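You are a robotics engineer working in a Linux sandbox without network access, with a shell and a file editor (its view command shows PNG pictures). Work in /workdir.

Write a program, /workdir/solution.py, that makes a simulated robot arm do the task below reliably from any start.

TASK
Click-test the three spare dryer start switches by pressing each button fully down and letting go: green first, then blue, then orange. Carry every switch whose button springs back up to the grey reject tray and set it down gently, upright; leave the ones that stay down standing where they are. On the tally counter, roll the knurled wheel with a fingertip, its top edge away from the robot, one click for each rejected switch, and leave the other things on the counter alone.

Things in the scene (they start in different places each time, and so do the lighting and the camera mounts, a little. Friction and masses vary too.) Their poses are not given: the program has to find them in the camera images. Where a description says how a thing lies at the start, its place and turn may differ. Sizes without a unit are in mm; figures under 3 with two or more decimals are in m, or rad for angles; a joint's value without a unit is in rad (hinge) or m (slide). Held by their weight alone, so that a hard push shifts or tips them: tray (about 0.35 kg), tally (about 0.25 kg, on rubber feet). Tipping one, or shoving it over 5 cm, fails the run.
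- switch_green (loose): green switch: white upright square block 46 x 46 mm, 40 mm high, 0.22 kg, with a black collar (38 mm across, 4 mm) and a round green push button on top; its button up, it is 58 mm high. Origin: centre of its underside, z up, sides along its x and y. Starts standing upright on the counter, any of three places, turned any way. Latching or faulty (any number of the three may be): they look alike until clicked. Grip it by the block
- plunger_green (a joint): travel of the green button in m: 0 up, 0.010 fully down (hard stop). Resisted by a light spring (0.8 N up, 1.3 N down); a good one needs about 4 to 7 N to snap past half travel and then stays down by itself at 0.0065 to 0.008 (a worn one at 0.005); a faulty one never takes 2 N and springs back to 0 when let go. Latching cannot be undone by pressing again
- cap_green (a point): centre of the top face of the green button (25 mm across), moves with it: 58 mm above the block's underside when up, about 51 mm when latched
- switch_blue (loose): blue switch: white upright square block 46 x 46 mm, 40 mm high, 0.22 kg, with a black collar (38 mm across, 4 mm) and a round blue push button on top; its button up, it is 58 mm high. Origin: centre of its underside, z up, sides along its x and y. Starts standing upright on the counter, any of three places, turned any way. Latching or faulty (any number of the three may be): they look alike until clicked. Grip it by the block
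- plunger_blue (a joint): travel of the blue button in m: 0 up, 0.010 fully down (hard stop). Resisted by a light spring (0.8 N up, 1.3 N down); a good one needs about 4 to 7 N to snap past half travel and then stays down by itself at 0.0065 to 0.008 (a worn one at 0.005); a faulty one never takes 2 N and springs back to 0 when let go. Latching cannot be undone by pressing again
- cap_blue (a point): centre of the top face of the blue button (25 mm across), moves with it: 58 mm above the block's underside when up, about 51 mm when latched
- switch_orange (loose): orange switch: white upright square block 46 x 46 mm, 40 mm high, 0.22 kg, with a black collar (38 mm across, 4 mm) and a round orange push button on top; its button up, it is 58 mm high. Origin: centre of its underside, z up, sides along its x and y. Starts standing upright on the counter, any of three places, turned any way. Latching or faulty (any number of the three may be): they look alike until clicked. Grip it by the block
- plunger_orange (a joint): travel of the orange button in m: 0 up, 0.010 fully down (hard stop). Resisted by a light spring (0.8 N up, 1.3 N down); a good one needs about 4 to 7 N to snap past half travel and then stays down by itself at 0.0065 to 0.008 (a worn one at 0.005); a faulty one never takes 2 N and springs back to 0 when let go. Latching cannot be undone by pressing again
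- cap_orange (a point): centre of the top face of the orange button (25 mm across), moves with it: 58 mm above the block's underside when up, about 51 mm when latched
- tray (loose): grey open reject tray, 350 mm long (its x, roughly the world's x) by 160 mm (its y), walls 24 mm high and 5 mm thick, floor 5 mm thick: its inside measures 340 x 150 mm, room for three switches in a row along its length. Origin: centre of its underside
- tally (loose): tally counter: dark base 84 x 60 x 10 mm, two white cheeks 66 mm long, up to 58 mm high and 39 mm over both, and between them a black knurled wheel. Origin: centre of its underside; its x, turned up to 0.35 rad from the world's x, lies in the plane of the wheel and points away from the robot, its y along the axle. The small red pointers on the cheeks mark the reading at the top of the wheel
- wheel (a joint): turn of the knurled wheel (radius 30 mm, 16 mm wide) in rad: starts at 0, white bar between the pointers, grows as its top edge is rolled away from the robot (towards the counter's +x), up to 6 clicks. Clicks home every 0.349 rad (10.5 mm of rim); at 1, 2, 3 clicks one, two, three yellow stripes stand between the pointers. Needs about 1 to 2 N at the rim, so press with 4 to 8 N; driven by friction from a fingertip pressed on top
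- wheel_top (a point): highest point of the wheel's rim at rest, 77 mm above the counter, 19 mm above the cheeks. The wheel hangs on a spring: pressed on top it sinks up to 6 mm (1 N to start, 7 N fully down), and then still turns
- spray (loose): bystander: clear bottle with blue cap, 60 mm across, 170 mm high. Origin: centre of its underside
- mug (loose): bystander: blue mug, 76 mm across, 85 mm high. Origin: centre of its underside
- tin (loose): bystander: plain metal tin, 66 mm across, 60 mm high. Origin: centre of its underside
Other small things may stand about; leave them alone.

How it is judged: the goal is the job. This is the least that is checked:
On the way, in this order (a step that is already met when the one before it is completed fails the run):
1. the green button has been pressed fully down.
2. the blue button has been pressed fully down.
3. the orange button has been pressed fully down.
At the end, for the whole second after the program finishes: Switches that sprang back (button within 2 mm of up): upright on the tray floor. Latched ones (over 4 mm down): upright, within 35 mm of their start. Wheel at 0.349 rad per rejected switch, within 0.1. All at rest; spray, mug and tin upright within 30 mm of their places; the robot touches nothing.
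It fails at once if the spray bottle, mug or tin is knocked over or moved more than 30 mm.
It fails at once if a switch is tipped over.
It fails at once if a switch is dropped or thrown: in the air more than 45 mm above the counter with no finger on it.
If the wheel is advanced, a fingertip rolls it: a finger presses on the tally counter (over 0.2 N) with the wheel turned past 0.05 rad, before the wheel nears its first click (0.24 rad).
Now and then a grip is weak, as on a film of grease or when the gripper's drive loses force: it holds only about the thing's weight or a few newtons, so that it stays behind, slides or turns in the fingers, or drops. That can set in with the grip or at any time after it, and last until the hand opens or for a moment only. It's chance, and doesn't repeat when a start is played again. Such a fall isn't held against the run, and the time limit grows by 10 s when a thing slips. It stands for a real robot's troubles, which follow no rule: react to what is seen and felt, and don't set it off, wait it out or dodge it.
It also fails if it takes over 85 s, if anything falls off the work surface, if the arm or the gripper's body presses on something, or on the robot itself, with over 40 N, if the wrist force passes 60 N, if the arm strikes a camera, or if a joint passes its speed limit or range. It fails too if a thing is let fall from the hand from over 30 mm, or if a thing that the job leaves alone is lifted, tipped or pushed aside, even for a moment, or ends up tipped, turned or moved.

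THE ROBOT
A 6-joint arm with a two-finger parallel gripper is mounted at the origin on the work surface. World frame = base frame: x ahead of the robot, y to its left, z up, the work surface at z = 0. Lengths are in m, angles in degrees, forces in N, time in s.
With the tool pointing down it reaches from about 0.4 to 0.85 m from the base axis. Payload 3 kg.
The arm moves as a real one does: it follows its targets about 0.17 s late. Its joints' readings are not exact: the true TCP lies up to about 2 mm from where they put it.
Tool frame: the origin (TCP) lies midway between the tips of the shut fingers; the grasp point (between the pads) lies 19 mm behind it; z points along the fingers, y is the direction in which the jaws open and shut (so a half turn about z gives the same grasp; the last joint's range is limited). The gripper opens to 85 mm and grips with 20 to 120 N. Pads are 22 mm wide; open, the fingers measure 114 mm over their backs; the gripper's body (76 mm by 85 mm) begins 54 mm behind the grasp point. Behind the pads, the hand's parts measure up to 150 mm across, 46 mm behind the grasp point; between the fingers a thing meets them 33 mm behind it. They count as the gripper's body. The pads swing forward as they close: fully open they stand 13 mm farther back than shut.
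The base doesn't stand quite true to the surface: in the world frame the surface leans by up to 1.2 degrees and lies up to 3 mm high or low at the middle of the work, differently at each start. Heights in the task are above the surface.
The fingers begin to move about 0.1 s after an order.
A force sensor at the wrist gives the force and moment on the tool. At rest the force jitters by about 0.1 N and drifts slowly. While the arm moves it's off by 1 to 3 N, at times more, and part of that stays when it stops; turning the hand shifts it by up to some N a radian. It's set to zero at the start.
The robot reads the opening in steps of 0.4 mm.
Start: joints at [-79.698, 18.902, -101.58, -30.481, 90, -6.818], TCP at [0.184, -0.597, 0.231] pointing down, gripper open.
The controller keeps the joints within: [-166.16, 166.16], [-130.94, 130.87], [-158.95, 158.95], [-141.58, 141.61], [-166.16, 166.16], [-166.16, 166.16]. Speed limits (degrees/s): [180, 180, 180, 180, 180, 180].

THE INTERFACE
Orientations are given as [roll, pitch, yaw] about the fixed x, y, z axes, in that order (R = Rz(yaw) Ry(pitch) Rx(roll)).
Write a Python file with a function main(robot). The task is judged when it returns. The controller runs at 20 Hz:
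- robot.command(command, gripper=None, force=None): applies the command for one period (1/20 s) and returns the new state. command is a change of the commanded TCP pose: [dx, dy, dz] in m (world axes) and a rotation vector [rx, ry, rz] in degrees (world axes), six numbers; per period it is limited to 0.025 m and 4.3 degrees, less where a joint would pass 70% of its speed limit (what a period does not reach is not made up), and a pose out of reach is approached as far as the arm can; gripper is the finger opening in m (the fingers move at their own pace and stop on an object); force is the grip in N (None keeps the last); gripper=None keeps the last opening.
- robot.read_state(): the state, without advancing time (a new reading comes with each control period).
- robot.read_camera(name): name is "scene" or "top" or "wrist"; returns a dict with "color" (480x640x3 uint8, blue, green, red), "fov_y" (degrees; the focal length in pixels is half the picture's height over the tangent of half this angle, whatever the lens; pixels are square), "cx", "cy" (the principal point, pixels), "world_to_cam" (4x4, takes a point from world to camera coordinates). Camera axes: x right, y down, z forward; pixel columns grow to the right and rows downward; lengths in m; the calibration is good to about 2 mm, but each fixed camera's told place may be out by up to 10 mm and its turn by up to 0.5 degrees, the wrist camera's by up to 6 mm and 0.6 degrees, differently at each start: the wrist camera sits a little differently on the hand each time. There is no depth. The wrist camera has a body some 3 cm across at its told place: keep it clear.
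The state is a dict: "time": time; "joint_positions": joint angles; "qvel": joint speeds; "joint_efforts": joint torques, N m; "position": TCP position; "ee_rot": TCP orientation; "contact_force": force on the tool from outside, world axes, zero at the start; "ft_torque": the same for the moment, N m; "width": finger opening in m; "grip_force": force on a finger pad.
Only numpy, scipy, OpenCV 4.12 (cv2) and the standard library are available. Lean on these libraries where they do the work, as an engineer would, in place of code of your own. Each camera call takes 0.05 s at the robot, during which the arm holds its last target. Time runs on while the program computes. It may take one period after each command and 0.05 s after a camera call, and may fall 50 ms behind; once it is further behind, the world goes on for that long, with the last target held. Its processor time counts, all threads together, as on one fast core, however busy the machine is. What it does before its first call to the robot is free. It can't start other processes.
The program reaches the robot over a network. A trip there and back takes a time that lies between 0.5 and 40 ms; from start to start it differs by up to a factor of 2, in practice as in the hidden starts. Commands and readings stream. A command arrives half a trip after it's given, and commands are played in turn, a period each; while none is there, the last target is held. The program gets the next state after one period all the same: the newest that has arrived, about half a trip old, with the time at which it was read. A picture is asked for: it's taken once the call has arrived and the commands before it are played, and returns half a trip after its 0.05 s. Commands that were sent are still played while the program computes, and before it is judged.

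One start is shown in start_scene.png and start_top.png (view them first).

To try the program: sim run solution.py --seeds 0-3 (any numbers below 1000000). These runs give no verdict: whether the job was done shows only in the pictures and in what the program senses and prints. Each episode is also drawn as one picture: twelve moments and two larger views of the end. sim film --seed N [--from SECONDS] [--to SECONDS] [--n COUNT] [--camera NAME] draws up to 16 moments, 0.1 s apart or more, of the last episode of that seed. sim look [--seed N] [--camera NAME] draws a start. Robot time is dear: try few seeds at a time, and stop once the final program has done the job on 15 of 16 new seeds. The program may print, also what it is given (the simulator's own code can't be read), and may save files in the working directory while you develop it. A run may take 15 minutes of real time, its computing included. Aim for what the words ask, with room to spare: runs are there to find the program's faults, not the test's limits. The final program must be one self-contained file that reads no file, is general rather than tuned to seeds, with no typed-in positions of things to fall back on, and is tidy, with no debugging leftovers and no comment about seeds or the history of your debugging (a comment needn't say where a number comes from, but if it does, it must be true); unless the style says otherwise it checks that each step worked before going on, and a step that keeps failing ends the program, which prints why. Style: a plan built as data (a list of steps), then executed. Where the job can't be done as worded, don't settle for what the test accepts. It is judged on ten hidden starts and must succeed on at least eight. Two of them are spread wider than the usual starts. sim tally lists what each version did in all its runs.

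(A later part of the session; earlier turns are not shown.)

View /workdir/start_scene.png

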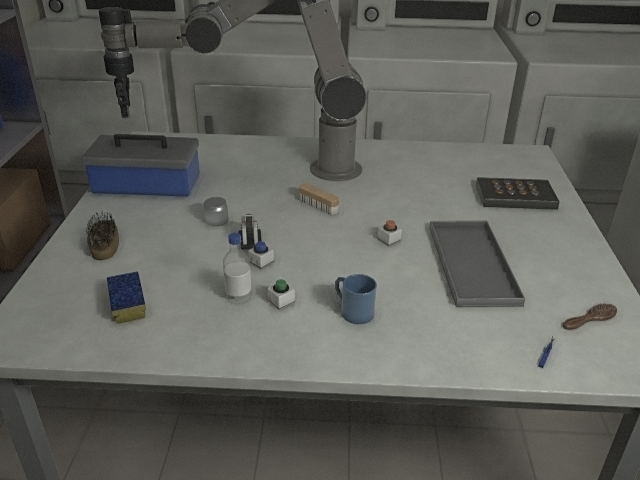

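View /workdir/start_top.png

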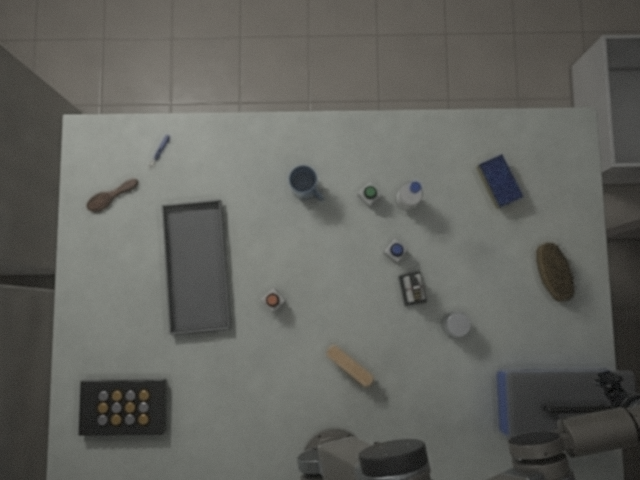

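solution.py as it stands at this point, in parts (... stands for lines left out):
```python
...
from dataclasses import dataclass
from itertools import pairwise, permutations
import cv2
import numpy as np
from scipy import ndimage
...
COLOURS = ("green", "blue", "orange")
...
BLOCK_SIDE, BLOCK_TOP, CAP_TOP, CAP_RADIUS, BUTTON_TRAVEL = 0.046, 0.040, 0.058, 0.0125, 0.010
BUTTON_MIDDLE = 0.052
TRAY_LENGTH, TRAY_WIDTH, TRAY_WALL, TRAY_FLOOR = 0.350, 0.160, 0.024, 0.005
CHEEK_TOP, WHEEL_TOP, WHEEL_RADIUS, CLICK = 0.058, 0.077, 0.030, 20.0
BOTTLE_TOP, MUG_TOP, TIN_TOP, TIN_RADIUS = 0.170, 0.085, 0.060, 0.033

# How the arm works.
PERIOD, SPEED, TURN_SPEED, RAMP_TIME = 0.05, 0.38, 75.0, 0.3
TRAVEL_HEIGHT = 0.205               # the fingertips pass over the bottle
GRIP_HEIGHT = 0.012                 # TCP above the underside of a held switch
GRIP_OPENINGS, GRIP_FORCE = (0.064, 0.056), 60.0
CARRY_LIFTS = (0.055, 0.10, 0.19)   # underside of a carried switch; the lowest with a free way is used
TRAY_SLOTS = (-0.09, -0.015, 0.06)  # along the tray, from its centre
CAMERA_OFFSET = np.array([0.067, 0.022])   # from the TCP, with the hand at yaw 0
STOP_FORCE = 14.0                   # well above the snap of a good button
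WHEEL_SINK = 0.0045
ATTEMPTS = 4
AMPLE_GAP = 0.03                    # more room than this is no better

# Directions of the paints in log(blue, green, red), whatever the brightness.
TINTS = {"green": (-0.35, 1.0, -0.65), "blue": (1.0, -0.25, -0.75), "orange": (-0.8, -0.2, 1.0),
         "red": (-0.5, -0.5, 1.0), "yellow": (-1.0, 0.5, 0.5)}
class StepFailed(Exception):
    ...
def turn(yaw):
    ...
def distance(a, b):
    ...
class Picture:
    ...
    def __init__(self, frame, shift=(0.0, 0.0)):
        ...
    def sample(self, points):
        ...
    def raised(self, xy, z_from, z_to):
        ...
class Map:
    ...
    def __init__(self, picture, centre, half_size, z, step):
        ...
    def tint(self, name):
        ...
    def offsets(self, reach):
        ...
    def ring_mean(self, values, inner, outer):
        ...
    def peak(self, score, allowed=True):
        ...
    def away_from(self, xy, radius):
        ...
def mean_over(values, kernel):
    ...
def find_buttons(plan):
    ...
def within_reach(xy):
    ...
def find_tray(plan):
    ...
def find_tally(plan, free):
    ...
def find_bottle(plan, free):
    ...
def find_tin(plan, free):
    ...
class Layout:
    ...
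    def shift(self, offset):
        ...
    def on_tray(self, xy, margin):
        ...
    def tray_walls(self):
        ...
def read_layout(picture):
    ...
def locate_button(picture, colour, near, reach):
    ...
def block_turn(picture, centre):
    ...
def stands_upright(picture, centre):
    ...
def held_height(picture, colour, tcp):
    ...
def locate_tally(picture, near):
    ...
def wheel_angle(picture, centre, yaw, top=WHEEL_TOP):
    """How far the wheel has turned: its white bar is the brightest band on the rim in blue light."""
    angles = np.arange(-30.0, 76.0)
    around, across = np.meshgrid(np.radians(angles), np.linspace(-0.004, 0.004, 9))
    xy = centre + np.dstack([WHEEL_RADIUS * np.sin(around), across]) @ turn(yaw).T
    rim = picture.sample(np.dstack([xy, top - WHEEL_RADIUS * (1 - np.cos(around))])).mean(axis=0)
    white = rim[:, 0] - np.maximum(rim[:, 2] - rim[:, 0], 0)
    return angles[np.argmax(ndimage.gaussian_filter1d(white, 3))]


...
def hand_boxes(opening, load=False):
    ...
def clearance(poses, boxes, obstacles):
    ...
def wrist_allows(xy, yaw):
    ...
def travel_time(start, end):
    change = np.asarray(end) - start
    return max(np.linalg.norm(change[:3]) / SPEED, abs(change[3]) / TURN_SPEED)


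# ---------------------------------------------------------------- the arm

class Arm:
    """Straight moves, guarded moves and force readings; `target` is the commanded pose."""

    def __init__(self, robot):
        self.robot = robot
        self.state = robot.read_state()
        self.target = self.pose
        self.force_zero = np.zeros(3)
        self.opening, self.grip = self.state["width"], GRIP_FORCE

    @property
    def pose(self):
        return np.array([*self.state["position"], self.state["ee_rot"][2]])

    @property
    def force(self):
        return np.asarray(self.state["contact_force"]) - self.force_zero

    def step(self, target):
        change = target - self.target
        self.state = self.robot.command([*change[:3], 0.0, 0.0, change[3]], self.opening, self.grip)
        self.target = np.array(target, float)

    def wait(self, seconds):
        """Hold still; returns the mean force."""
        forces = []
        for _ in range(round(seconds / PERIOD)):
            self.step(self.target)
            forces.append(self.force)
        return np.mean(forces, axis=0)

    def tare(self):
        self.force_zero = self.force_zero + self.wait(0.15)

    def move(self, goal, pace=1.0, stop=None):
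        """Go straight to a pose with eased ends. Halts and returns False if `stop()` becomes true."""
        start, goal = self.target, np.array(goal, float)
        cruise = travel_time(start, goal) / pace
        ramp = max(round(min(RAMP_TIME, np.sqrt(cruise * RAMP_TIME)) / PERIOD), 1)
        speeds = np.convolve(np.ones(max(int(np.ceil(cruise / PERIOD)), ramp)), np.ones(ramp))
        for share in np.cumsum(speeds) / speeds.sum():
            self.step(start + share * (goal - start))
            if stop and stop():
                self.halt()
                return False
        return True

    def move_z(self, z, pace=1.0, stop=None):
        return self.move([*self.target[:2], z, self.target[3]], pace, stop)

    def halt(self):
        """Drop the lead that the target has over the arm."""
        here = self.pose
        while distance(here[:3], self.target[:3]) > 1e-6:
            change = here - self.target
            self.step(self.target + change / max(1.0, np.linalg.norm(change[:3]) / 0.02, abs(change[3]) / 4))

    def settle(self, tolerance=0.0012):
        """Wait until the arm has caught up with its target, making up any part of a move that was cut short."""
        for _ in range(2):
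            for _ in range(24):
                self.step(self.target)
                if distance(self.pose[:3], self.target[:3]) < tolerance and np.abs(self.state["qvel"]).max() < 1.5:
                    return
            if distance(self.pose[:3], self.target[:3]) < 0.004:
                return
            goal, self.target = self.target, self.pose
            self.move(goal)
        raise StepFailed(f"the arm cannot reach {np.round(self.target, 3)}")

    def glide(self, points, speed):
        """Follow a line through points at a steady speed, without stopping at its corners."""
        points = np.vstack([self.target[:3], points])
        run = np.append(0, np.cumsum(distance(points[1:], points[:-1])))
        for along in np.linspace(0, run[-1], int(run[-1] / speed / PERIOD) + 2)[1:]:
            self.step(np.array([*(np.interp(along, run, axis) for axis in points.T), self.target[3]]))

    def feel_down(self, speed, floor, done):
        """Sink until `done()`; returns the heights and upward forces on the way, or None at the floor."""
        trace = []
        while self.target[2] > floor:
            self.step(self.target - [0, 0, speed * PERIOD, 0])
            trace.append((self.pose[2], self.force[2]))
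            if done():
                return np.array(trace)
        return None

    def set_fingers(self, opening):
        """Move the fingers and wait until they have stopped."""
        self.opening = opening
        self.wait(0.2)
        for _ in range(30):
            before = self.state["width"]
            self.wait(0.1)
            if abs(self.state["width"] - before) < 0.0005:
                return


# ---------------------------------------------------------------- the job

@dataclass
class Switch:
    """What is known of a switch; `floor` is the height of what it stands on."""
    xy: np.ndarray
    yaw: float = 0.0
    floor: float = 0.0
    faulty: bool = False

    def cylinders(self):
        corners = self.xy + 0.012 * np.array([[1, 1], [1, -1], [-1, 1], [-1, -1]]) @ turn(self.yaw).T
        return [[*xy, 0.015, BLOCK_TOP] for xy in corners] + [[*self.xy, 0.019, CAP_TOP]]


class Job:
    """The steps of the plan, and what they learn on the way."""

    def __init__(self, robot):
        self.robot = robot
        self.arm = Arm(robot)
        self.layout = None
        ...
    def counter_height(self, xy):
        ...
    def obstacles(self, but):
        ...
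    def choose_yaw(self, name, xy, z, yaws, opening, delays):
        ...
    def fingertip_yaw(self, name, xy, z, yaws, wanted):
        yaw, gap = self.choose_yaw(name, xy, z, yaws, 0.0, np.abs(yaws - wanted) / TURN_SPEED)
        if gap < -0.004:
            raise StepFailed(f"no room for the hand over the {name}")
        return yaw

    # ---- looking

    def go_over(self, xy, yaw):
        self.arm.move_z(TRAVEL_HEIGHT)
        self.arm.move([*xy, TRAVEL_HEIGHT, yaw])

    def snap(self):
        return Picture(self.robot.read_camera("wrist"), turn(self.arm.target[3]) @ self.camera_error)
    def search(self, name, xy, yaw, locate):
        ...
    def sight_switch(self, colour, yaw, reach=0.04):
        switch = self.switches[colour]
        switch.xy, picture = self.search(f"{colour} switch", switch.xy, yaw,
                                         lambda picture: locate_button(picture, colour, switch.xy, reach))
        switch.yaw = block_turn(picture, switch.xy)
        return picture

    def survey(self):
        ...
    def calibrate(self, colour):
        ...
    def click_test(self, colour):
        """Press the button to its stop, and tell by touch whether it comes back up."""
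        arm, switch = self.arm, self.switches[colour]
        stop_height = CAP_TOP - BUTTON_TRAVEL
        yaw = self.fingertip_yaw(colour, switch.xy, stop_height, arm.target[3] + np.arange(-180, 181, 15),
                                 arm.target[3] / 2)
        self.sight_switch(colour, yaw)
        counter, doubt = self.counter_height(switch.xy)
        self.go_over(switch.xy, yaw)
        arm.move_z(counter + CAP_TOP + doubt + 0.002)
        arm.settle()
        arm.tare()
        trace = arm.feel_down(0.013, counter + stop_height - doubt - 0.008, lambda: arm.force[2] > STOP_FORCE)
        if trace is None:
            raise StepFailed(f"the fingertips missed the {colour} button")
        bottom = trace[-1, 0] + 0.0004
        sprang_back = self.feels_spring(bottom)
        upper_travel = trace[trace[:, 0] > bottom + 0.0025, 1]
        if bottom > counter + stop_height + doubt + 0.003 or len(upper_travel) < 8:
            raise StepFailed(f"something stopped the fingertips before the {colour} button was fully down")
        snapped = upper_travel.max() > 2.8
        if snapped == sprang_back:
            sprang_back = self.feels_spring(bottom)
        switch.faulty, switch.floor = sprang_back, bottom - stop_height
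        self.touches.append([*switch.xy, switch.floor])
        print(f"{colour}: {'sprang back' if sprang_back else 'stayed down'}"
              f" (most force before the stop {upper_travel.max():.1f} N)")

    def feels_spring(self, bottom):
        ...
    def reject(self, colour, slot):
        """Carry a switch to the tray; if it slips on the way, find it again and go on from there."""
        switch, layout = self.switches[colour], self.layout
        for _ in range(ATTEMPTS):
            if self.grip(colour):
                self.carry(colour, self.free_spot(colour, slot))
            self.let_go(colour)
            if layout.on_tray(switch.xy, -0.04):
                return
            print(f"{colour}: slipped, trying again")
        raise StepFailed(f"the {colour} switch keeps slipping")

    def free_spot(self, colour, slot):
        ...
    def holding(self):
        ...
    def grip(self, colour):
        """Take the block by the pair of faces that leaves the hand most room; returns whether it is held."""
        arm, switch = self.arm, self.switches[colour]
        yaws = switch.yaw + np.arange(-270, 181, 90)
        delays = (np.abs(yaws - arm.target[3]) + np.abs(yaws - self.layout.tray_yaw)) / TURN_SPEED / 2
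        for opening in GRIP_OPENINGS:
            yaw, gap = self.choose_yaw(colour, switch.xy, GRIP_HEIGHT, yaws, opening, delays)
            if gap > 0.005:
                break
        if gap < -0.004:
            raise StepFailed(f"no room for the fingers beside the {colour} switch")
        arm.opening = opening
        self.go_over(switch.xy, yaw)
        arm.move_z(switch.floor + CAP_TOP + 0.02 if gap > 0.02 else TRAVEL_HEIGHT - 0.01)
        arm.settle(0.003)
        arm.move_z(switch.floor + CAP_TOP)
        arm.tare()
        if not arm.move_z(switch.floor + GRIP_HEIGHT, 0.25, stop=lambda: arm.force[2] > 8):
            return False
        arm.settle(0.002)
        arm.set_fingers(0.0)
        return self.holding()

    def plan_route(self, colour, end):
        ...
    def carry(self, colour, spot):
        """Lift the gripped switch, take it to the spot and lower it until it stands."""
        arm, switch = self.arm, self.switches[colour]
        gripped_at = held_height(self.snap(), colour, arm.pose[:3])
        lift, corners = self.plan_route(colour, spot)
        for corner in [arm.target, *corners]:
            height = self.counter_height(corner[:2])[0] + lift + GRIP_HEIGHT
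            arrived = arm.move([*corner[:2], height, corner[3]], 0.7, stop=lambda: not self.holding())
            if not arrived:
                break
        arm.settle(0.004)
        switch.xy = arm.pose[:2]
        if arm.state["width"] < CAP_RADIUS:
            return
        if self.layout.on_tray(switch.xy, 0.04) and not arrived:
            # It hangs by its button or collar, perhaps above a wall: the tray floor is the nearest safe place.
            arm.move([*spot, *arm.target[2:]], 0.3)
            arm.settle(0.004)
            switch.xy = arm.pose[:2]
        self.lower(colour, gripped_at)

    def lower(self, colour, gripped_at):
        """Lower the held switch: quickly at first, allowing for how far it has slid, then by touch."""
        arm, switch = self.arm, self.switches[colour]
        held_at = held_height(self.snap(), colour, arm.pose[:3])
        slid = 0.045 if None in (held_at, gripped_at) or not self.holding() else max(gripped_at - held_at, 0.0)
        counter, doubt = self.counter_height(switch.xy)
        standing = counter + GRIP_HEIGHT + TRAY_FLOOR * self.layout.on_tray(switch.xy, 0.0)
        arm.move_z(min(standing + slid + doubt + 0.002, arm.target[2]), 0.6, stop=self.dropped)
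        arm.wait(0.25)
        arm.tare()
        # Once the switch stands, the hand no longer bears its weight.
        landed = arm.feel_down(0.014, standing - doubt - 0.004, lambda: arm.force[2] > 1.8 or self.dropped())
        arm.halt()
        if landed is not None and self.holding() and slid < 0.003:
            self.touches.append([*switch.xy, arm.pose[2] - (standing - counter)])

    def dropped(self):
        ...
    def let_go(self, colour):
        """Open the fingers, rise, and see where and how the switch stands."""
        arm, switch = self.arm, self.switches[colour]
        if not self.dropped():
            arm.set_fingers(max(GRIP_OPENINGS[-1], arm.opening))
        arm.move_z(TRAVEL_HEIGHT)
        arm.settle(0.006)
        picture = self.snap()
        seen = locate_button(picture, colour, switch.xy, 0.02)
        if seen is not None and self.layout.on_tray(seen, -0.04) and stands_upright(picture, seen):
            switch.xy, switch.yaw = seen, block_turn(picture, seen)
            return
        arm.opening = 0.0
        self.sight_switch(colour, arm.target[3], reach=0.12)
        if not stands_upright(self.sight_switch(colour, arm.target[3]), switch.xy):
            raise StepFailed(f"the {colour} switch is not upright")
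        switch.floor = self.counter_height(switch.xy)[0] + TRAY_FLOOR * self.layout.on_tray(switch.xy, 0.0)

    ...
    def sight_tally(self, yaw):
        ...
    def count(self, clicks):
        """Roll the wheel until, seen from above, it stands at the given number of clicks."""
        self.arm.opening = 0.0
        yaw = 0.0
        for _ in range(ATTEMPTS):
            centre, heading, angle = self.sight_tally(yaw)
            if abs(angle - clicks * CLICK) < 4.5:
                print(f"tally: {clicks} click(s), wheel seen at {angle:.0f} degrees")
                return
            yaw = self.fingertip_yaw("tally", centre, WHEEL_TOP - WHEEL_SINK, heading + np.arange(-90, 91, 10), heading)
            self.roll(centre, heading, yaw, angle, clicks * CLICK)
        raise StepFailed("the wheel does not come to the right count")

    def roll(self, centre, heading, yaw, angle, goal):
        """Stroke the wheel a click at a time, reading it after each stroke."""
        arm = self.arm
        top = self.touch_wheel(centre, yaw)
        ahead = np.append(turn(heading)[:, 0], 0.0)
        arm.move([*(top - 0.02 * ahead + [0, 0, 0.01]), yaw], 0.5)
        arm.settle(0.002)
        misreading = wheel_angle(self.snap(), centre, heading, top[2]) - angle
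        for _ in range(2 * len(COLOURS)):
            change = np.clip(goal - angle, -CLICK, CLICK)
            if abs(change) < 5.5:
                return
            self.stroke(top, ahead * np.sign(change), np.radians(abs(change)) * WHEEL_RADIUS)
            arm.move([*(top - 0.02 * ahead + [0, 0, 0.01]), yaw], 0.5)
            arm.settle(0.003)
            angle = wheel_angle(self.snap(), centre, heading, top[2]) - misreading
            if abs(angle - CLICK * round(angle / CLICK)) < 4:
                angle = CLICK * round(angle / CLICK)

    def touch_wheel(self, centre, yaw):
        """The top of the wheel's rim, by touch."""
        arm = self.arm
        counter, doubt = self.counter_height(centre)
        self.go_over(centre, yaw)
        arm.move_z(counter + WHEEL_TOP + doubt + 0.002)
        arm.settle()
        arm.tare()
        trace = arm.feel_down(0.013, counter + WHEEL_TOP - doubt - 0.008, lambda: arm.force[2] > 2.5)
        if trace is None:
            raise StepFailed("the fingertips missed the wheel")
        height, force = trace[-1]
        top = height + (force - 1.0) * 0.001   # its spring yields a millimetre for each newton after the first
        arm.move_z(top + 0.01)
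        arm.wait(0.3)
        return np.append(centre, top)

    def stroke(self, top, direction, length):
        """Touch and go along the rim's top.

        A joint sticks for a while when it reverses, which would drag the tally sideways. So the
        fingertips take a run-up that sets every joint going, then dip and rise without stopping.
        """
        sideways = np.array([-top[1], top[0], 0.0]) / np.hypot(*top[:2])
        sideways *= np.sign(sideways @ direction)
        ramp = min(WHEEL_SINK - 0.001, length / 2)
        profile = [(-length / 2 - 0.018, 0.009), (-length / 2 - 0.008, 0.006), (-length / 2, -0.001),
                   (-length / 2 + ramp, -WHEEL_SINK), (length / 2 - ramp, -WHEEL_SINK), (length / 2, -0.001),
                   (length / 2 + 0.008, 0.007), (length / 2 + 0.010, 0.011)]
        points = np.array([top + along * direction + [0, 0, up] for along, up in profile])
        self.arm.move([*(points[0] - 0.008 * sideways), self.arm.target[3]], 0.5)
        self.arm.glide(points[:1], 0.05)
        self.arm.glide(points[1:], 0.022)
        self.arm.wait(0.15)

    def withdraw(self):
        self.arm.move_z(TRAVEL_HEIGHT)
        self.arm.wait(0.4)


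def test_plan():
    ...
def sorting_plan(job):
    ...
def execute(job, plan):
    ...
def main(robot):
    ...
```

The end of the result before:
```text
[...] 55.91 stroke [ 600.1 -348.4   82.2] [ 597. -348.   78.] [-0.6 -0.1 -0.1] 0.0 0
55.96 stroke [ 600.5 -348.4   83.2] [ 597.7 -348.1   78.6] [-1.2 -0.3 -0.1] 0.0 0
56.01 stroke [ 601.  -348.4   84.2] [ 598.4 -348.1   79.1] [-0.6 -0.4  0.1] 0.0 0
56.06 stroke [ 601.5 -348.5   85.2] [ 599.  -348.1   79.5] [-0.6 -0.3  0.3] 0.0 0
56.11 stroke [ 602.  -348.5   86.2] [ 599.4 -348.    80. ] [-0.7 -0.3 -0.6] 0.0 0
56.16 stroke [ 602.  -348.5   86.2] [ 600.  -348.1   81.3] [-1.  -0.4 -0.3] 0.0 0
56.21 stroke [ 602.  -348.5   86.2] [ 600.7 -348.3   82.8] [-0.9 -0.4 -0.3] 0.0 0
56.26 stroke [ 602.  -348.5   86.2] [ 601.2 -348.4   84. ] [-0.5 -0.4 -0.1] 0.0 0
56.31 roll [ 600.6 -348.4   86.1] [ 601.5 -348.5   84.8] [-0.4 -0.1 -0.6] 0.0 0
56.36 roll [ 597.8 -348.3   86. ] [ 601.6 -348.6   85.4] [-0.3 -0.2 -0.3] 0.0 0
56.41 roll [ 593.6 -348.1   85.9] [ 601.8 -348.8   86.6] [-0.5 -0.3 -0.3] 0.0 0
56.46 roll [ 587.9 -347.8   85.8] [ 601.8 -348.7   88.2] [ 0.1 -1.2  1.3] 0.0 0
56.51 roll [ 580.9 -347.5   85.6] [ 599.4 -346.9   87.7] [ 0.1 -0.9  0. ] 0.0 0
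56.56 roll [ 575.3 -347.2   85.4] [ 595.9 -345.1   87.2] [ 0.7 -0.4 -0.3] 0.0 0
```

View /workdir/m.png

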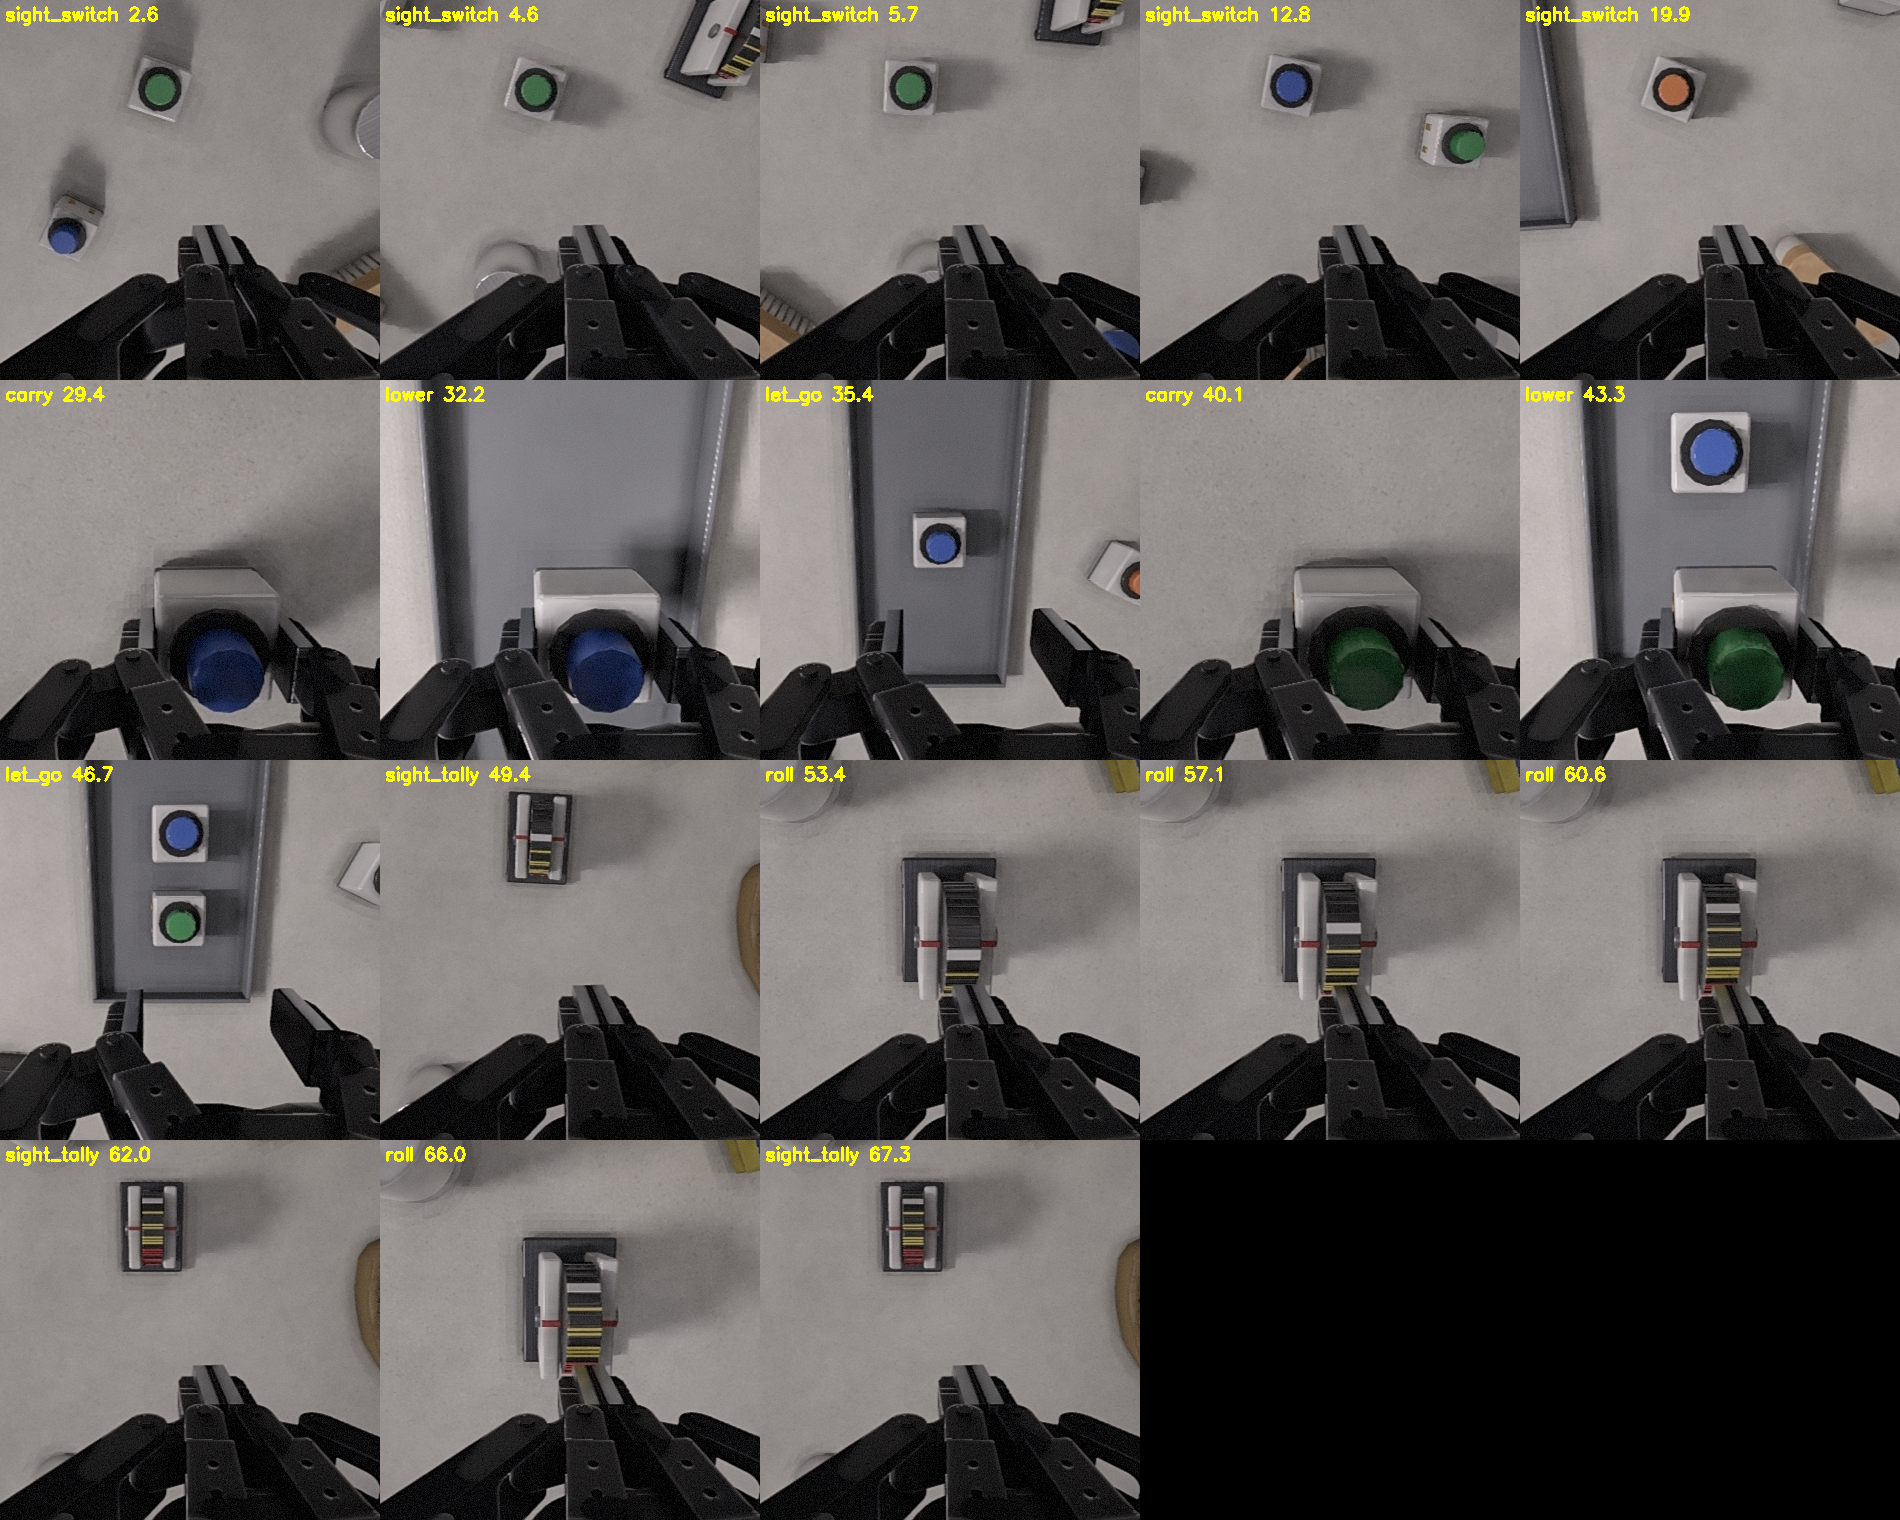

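```bash
cd /workdir; python3 - <<'E'
s=open('solution.py').read()
def rep(a,b,n=1):
    global s
    assert s.count(a)>=1,a
    s=s.replace(a,b)
def between(a,b,new):
    global s
    i=s.index(a); j=s.index(b,i); s=s[:i]+new+s[j:]
between("    def move(self, goal","    def halt(self)",'''    def move(self, *poses, pace=1.0, stop=None):
        """Go through poses with eased ends and corners. Halts and returns False if `stop()` becomes true."""
        poses = np.array([self.target, *poses], float)
        times = np.cumsum([0, *(travel_time(a, b) / pace + 1e-6 for a, b in pairwise(poses))])
        ramp = max(round(min(RAMP_TIME, np.sqrt(times[-1] * RAMP_TIME)) / PERIOD), 1)
        count = max(int(np.ceil(times[-1] / PERIOD)), ramp)
        moments = np.arange(2 - ramp, count + ramp) * times[-1] / count
        path = [np.convolve(np.interp(moments, times, axis), np.ones(ramp) / ramp, "valid") for axis in poses.T]
        for target in np.transpose(path):
            self.step(target)
            if stop and stop():
                self.halt()
                return False
        return True

    def move_z(self, z, pace=1.0, stop=None):
        return self.move([*self.target[:2], z, self.target[3]], pace=pace, stop=stop)

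''')
between("    def go_over(","    def snap(",'''    def go_over(self, xy, yaw, z=TRAVEL_HEIGHT):
        """Up, across above everything, and down to the height z."""
        here = self.arm.target
        self.arm.move([*here[:2], TRAVEL_HEIGHT, here[3]], [*xy, TRAVEL_HEIGHT, yaw], [*xy, z, yaw])

''')
rep("GRIP_FORCE = (0.064, 0.056), 60.0","GRIP_FORCE = (0.064, 0.056), 45.0")
rep("(0.055, 0.10, 0.19)   #","(0.055, 0.075, 0.105, 0.19)   #")
rep("WHEEL_SINK = 0.0045","WHEEL_SINK, DIP_SLOPE = 0.0052, 1.25\nWHEEL_TOLERANCE = 3.5")
rep('''        self.sight_switch(colour, yaw)
        counter, doubt = self.counter_height(switch.xy)
        self.go_over(switch.xy, yaw)
        arm.move_z(counter + CAP_TOP + doubt + 0.002)
        arm.settle()''','''        if not switch.sighted:
            self.sight_switch(colour, yaw)
        counter, doubt = self.counter_height(switch.xy)
        self.go_over(switch.xy, yaw, counter + CAP_TOP + doubt + 0.002)
        arm.settle(0.002)''')
rep("    faulty: bool = False\n","    sighted: bool = False\n    faulty: bool = False\n")
rep("        switch.yaw = block_turn(picture, switch.xy)\n","        switch.yaw, switch.sighted = block_turn(picture, switch.xy), True\n")
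rep('''        self.go_over(switch.xy, yaw)
        arm.move_z(switch.floor + CAP_TOP + 0.02 if gap > 0.02 else TRAVEL_HEIGHT - 0.01)
        arm.settle(0.003)
        arm.move_z(switch.floor + CAP_TOP)
        arm.tare()
''','''        self.go_over(switch.xy, yaw, switch.floor + CAP_TOP + (0.005 if gap > 0.015 else 0.04))
        arm.settle(0.004)
        arm.tare()
''')
rep('''        arm.set_fingers(0.0)
        return self.holding()''','''        arm.set_fingers(0.0)
        return self.holding() and arm.state["grip_force"] > GRIP_FORCE / 3''')
between("        for corner in [arm.target, *corners]:","    def lower(",'''        poses = [[*pose[:2], self.counter_height(pose[:2])[0] + lift + GRIP_HEIGHT, pose[3]]
                 for pose in [arm.target, *corners]]
        arrived = all(arm.move(pose, pace=0.8, stop=lambda: not self.holding()) for pose in poses)
        arm.settle(0.005)
        if not arrived and not self.dropped() and self.layout.on_tray(arm.pose[:2], 0.033):
            # It hangs by its button or collar, perhaps at a wall: the tray's floor is the nearest safe place.
            arm.move_z(arm.target[2] + 0.025, 0.5)
            arm.move([*spot, arm.target[2], corners[-1][3]], pace=0.5, stop=self.dropped)
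            arm.settle(0.005)
        switch.xy = arm.target[:2].copy()
        if not self.dropped():
            self.lower(colour, gripped_at)

''')
rep(" or not self.holding() else max(gripped_at"," else max(gripped_at")
rep("arm.feel_down(0.014, standing","arm.feel_down(0.011, standing")
rep("on_tray(switch.xy, -0.04)","on_tray(switch.xy, -0.03)");rep("on_tray(seen, -0.04)","on_tray(seen, -0.03)")
rep("abs(angle - clicks * CLICK) < 4.5","abs(angle - clicks * CLICK) <= WHEEL_TOLERANCE")
rep('''    angles = np.arange(-30.0, 76.0)''','''    angles = np.arange(-30.0, 80.0, 0.5)''');rep("gaussian_filter1d(white, 3)","gaussian_filter1d(white, 7)")
between("    def roll(self","    def touch_wheel",'''    def roll(self, centre, heading, yaw, angle, goal):
        """Stroke the wheel at most about a click at a time, reading it after each stroke."""
        top = self.touch_wheel(centre, yaw)
        ahead = np.append(turn(heading)[:, 0], 0.0)

        def reading():
            self.arm.move([*run_up(top, ahead), yaw], pace=0.5)
            self.arm.settle(0.004)
            return wheel_angle(self.snap(), centre, heading, top[2])

        misreading = reading() - angle
        overrun = 0.0   # by how much the wheel has been going further than meant
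        for _ in range(2 * len(COLOURS)):
            if abs(goal - angle) < WHEEL_TOLERANCE - 0.5:
                return
            change = (goal - angle) / max(round(abs(goal - angle) / CLICK), 1)
            full_click = change > CLICK / 2
            self.stroke(top, ahead * np.sign(change), np.radians(abs(change) - overrun * full_click) * WHEEL_RADIUS)
            before, angle = angle, reading() - misreading
            if full_click:
                overrun = np.clip(overrun + 0.6 * (angle - before - change), -4, 4)

''')
rep('''        self.go_over(centre, yaw)
        arm.move_z(counter + WHEEL_TOP + doubt + 0.002)
        arm.settle()''','''        self.go_over(centre, yaw, counter + WHEEL_TOP + doubt + 0.002)
        arm.settle(0.002)''')
between("    def stroke(self","    def withdraw",'''    def stroke(self, top, direction, length):
        """Touch and go: the fingertips dip onto the rim's top for the given length, without stopping."""
        depth = min(WHEEL_SINK, DIP_SLOPE * length / 2)
        half, flat = length / 2, length / 2 - depth / DIP_SLOPE
        profile = [(-half - 0.012, 0.008), (-half - 0.004, 0.004 * DIP_SLOPE), (-half - 0.002, 0.002 * DIP_SLOPE),
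                   (-flat, -depth), (flat, -depth), (half + 0.003, 0.003 * DIP_SLOPE), (half + 0.009, 0.011)]
        points = np.array([top + along * direction + [0, 0, up] for along, up in profile])
        self.arm.move([*run_up(top, direction), self.arm.target[3]], pace=0.5)
        self.arm.glide(points[:3], 0.035)
        self.arm.glide(points[3:6], np.clip(2.1 * length, 0.007, 0.022))
        self.arm.glide(points[6:], 0.035)
        self.arm.wait(0.15)

''')
rep('''class Job:''','''def run_up(top, direction):
    """Where a stroke begins.

    A joint sticks for a while when it reverses, which would drag the tally sideways. From here every
    joint, the base's too, is already turning the right way when the fingertips reach the wheel.
    """
    around_base = np.array([-top[1], top[0], 0.0]) / np.hypot(*top[:2])
    return top - 0.024 * direction - 0.007 * np.sign(around_base @ direction) * around_base + [0, 0, 0.01]


class Job:''')
open('solution.py','w').write(s)
E
cat > e3.py <<'E'

def test_plan(): return [(Job.survey,),(Job.calibrate,'green'),(exp,)]
def sorting_plan(j): return []
def exp(j):
    c,h,a=j.sight_tally(0.); print('heading',h,c)
    yaw=j.fingertip_yaw("tally", c, WHEEL_TOP - WHEEL_SINK, h + np.arange(-90, 91, 10), h)
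    top=j.touch_wheel(c,yaw); ahead=np.append(turn(h)[:,0],0)
    def rd():
        j.arm.move([*run_up(top,ahead),yaw],pace=.5); j.arm.settle(.004); return wheel_angle(j.snap(),c,h,top[2])
    rd()
    for ch in (20,20,4,-4,-6,6,20,-4):
        print('change',ch); j.stroke(top,ahead*np.sign(ch),np.radians(abs(ch))*.03); rd()
    j.sight_tally(yaw)
E
cat solution.py e3.py wrap.py > exp.py; sim run exp.py --seeds 2,6 2>&1 | grep -v picture || true
```

```text
seed 2: ran (43.4 s, 0.18 s of it while the program computed)
  peaks (forces smoothed over 0.04 s; joint_speed as a share of its limit): {'wrist_N': 5.3, 'joint_speed': 0.46}
  printed:
       calibrate green 0.0-4.8 Fmax [2.  2.3 2.1] -> None
          wheel_angle 0.0
    heading -30.59450069558288 [ 0.46  -0.359]
          wheel_angle 1.5
    change 20
       stroke  11.0-13.3 Fmax [2.1 1.  5.4] -> None
          wheel_angle 25.0
    change 20
       stroke  14.2-16.5 Fmax [2.2 1.7 5.3] -> None
          wheel_angle 48.0
    change 4
       stroke  17.3-20.2 Fmax [1.2 1.3 1.6] -> None
          wheel_angle 53.0
    change -4
       stroke  21.0-24.4 Fmax [1.3 2.1 1.9] -> None
          wheel_angle 47.0
    change -6
       stroke  25.0-28.7 Fmax [1.8 1.9 2.6] -> None
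          wheel_angle 40.0
    change 6
       stroke  29.3-32.5 Fmax [1.  1.4 2.2] -> None
          wheel_angle 48.0
    change 20
       stroke  33.2-35.5 Fmax [2.5 1.1 4.9] -> None
          wheel_angle 79.5
    change -4
       stroke  36.3-39.8 Fmax [1.4 1.3 1.8] -> None
          wheel_angle 70.0
          wheel_angle 62.5
    done
       camerr [3.844 0.588]
        data/r001_46.pkl
seed 6: ran (43.39 s, 0.17 s of it while the program computed)
  peaks (forces smoothed over 0.04 s; joint_speed as a share of its limit): {'wrist_N': 5.05, 'joint_speed': 0.44}
  printed:
       calibrate green 0.0-4.4 Fmax [3.1 2.5 2.1] -> None
          wheel_angle 0.5
    heading 9.18764302165866 [ 0.67 -0.18]
          wheel_angle 7.0
    change 20
       stroke  10.4-12.8 Fmax [2.4 1.4 4.9] -> None
          wheel_angle 32.5
    change 20
       stroke  13.6-15.9 Fmax [2.  2.2 5.1] -> None
          wheel_angle 63.0
    change 4
       stroke  16.7-19.7 Fmax [1.  1.1 1.2] -> None
          wheel_angle 70.0
    change -4
       stroke  20.5-24.0 Fmax [1.3 1.3 2.5] -> None
          wheel_angle 63.0
    change -6
       stroke  24.6-28.4 Fmax [1.6 1.6 2.4] -> None
          wheel_angle 61.0
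    change 6
       stroke  28.9-32.2 Fmax [0.7 0.6 1.8] -> None
          wheel_angle 64.0
    change 20
       stroke  33.0-35.3 Fmax [2.7 1.8 4.7] -> None
          wheel_angle 71.5
    change -4
       stroke  36.1-39.6 Fmax [1.6 1.  2.6] -> None
          wheel_angle 61.5
          wheel_angle 65.0
    done
       camerr [0.182 0.127]
        data/r002_46.pkl
2 run
```

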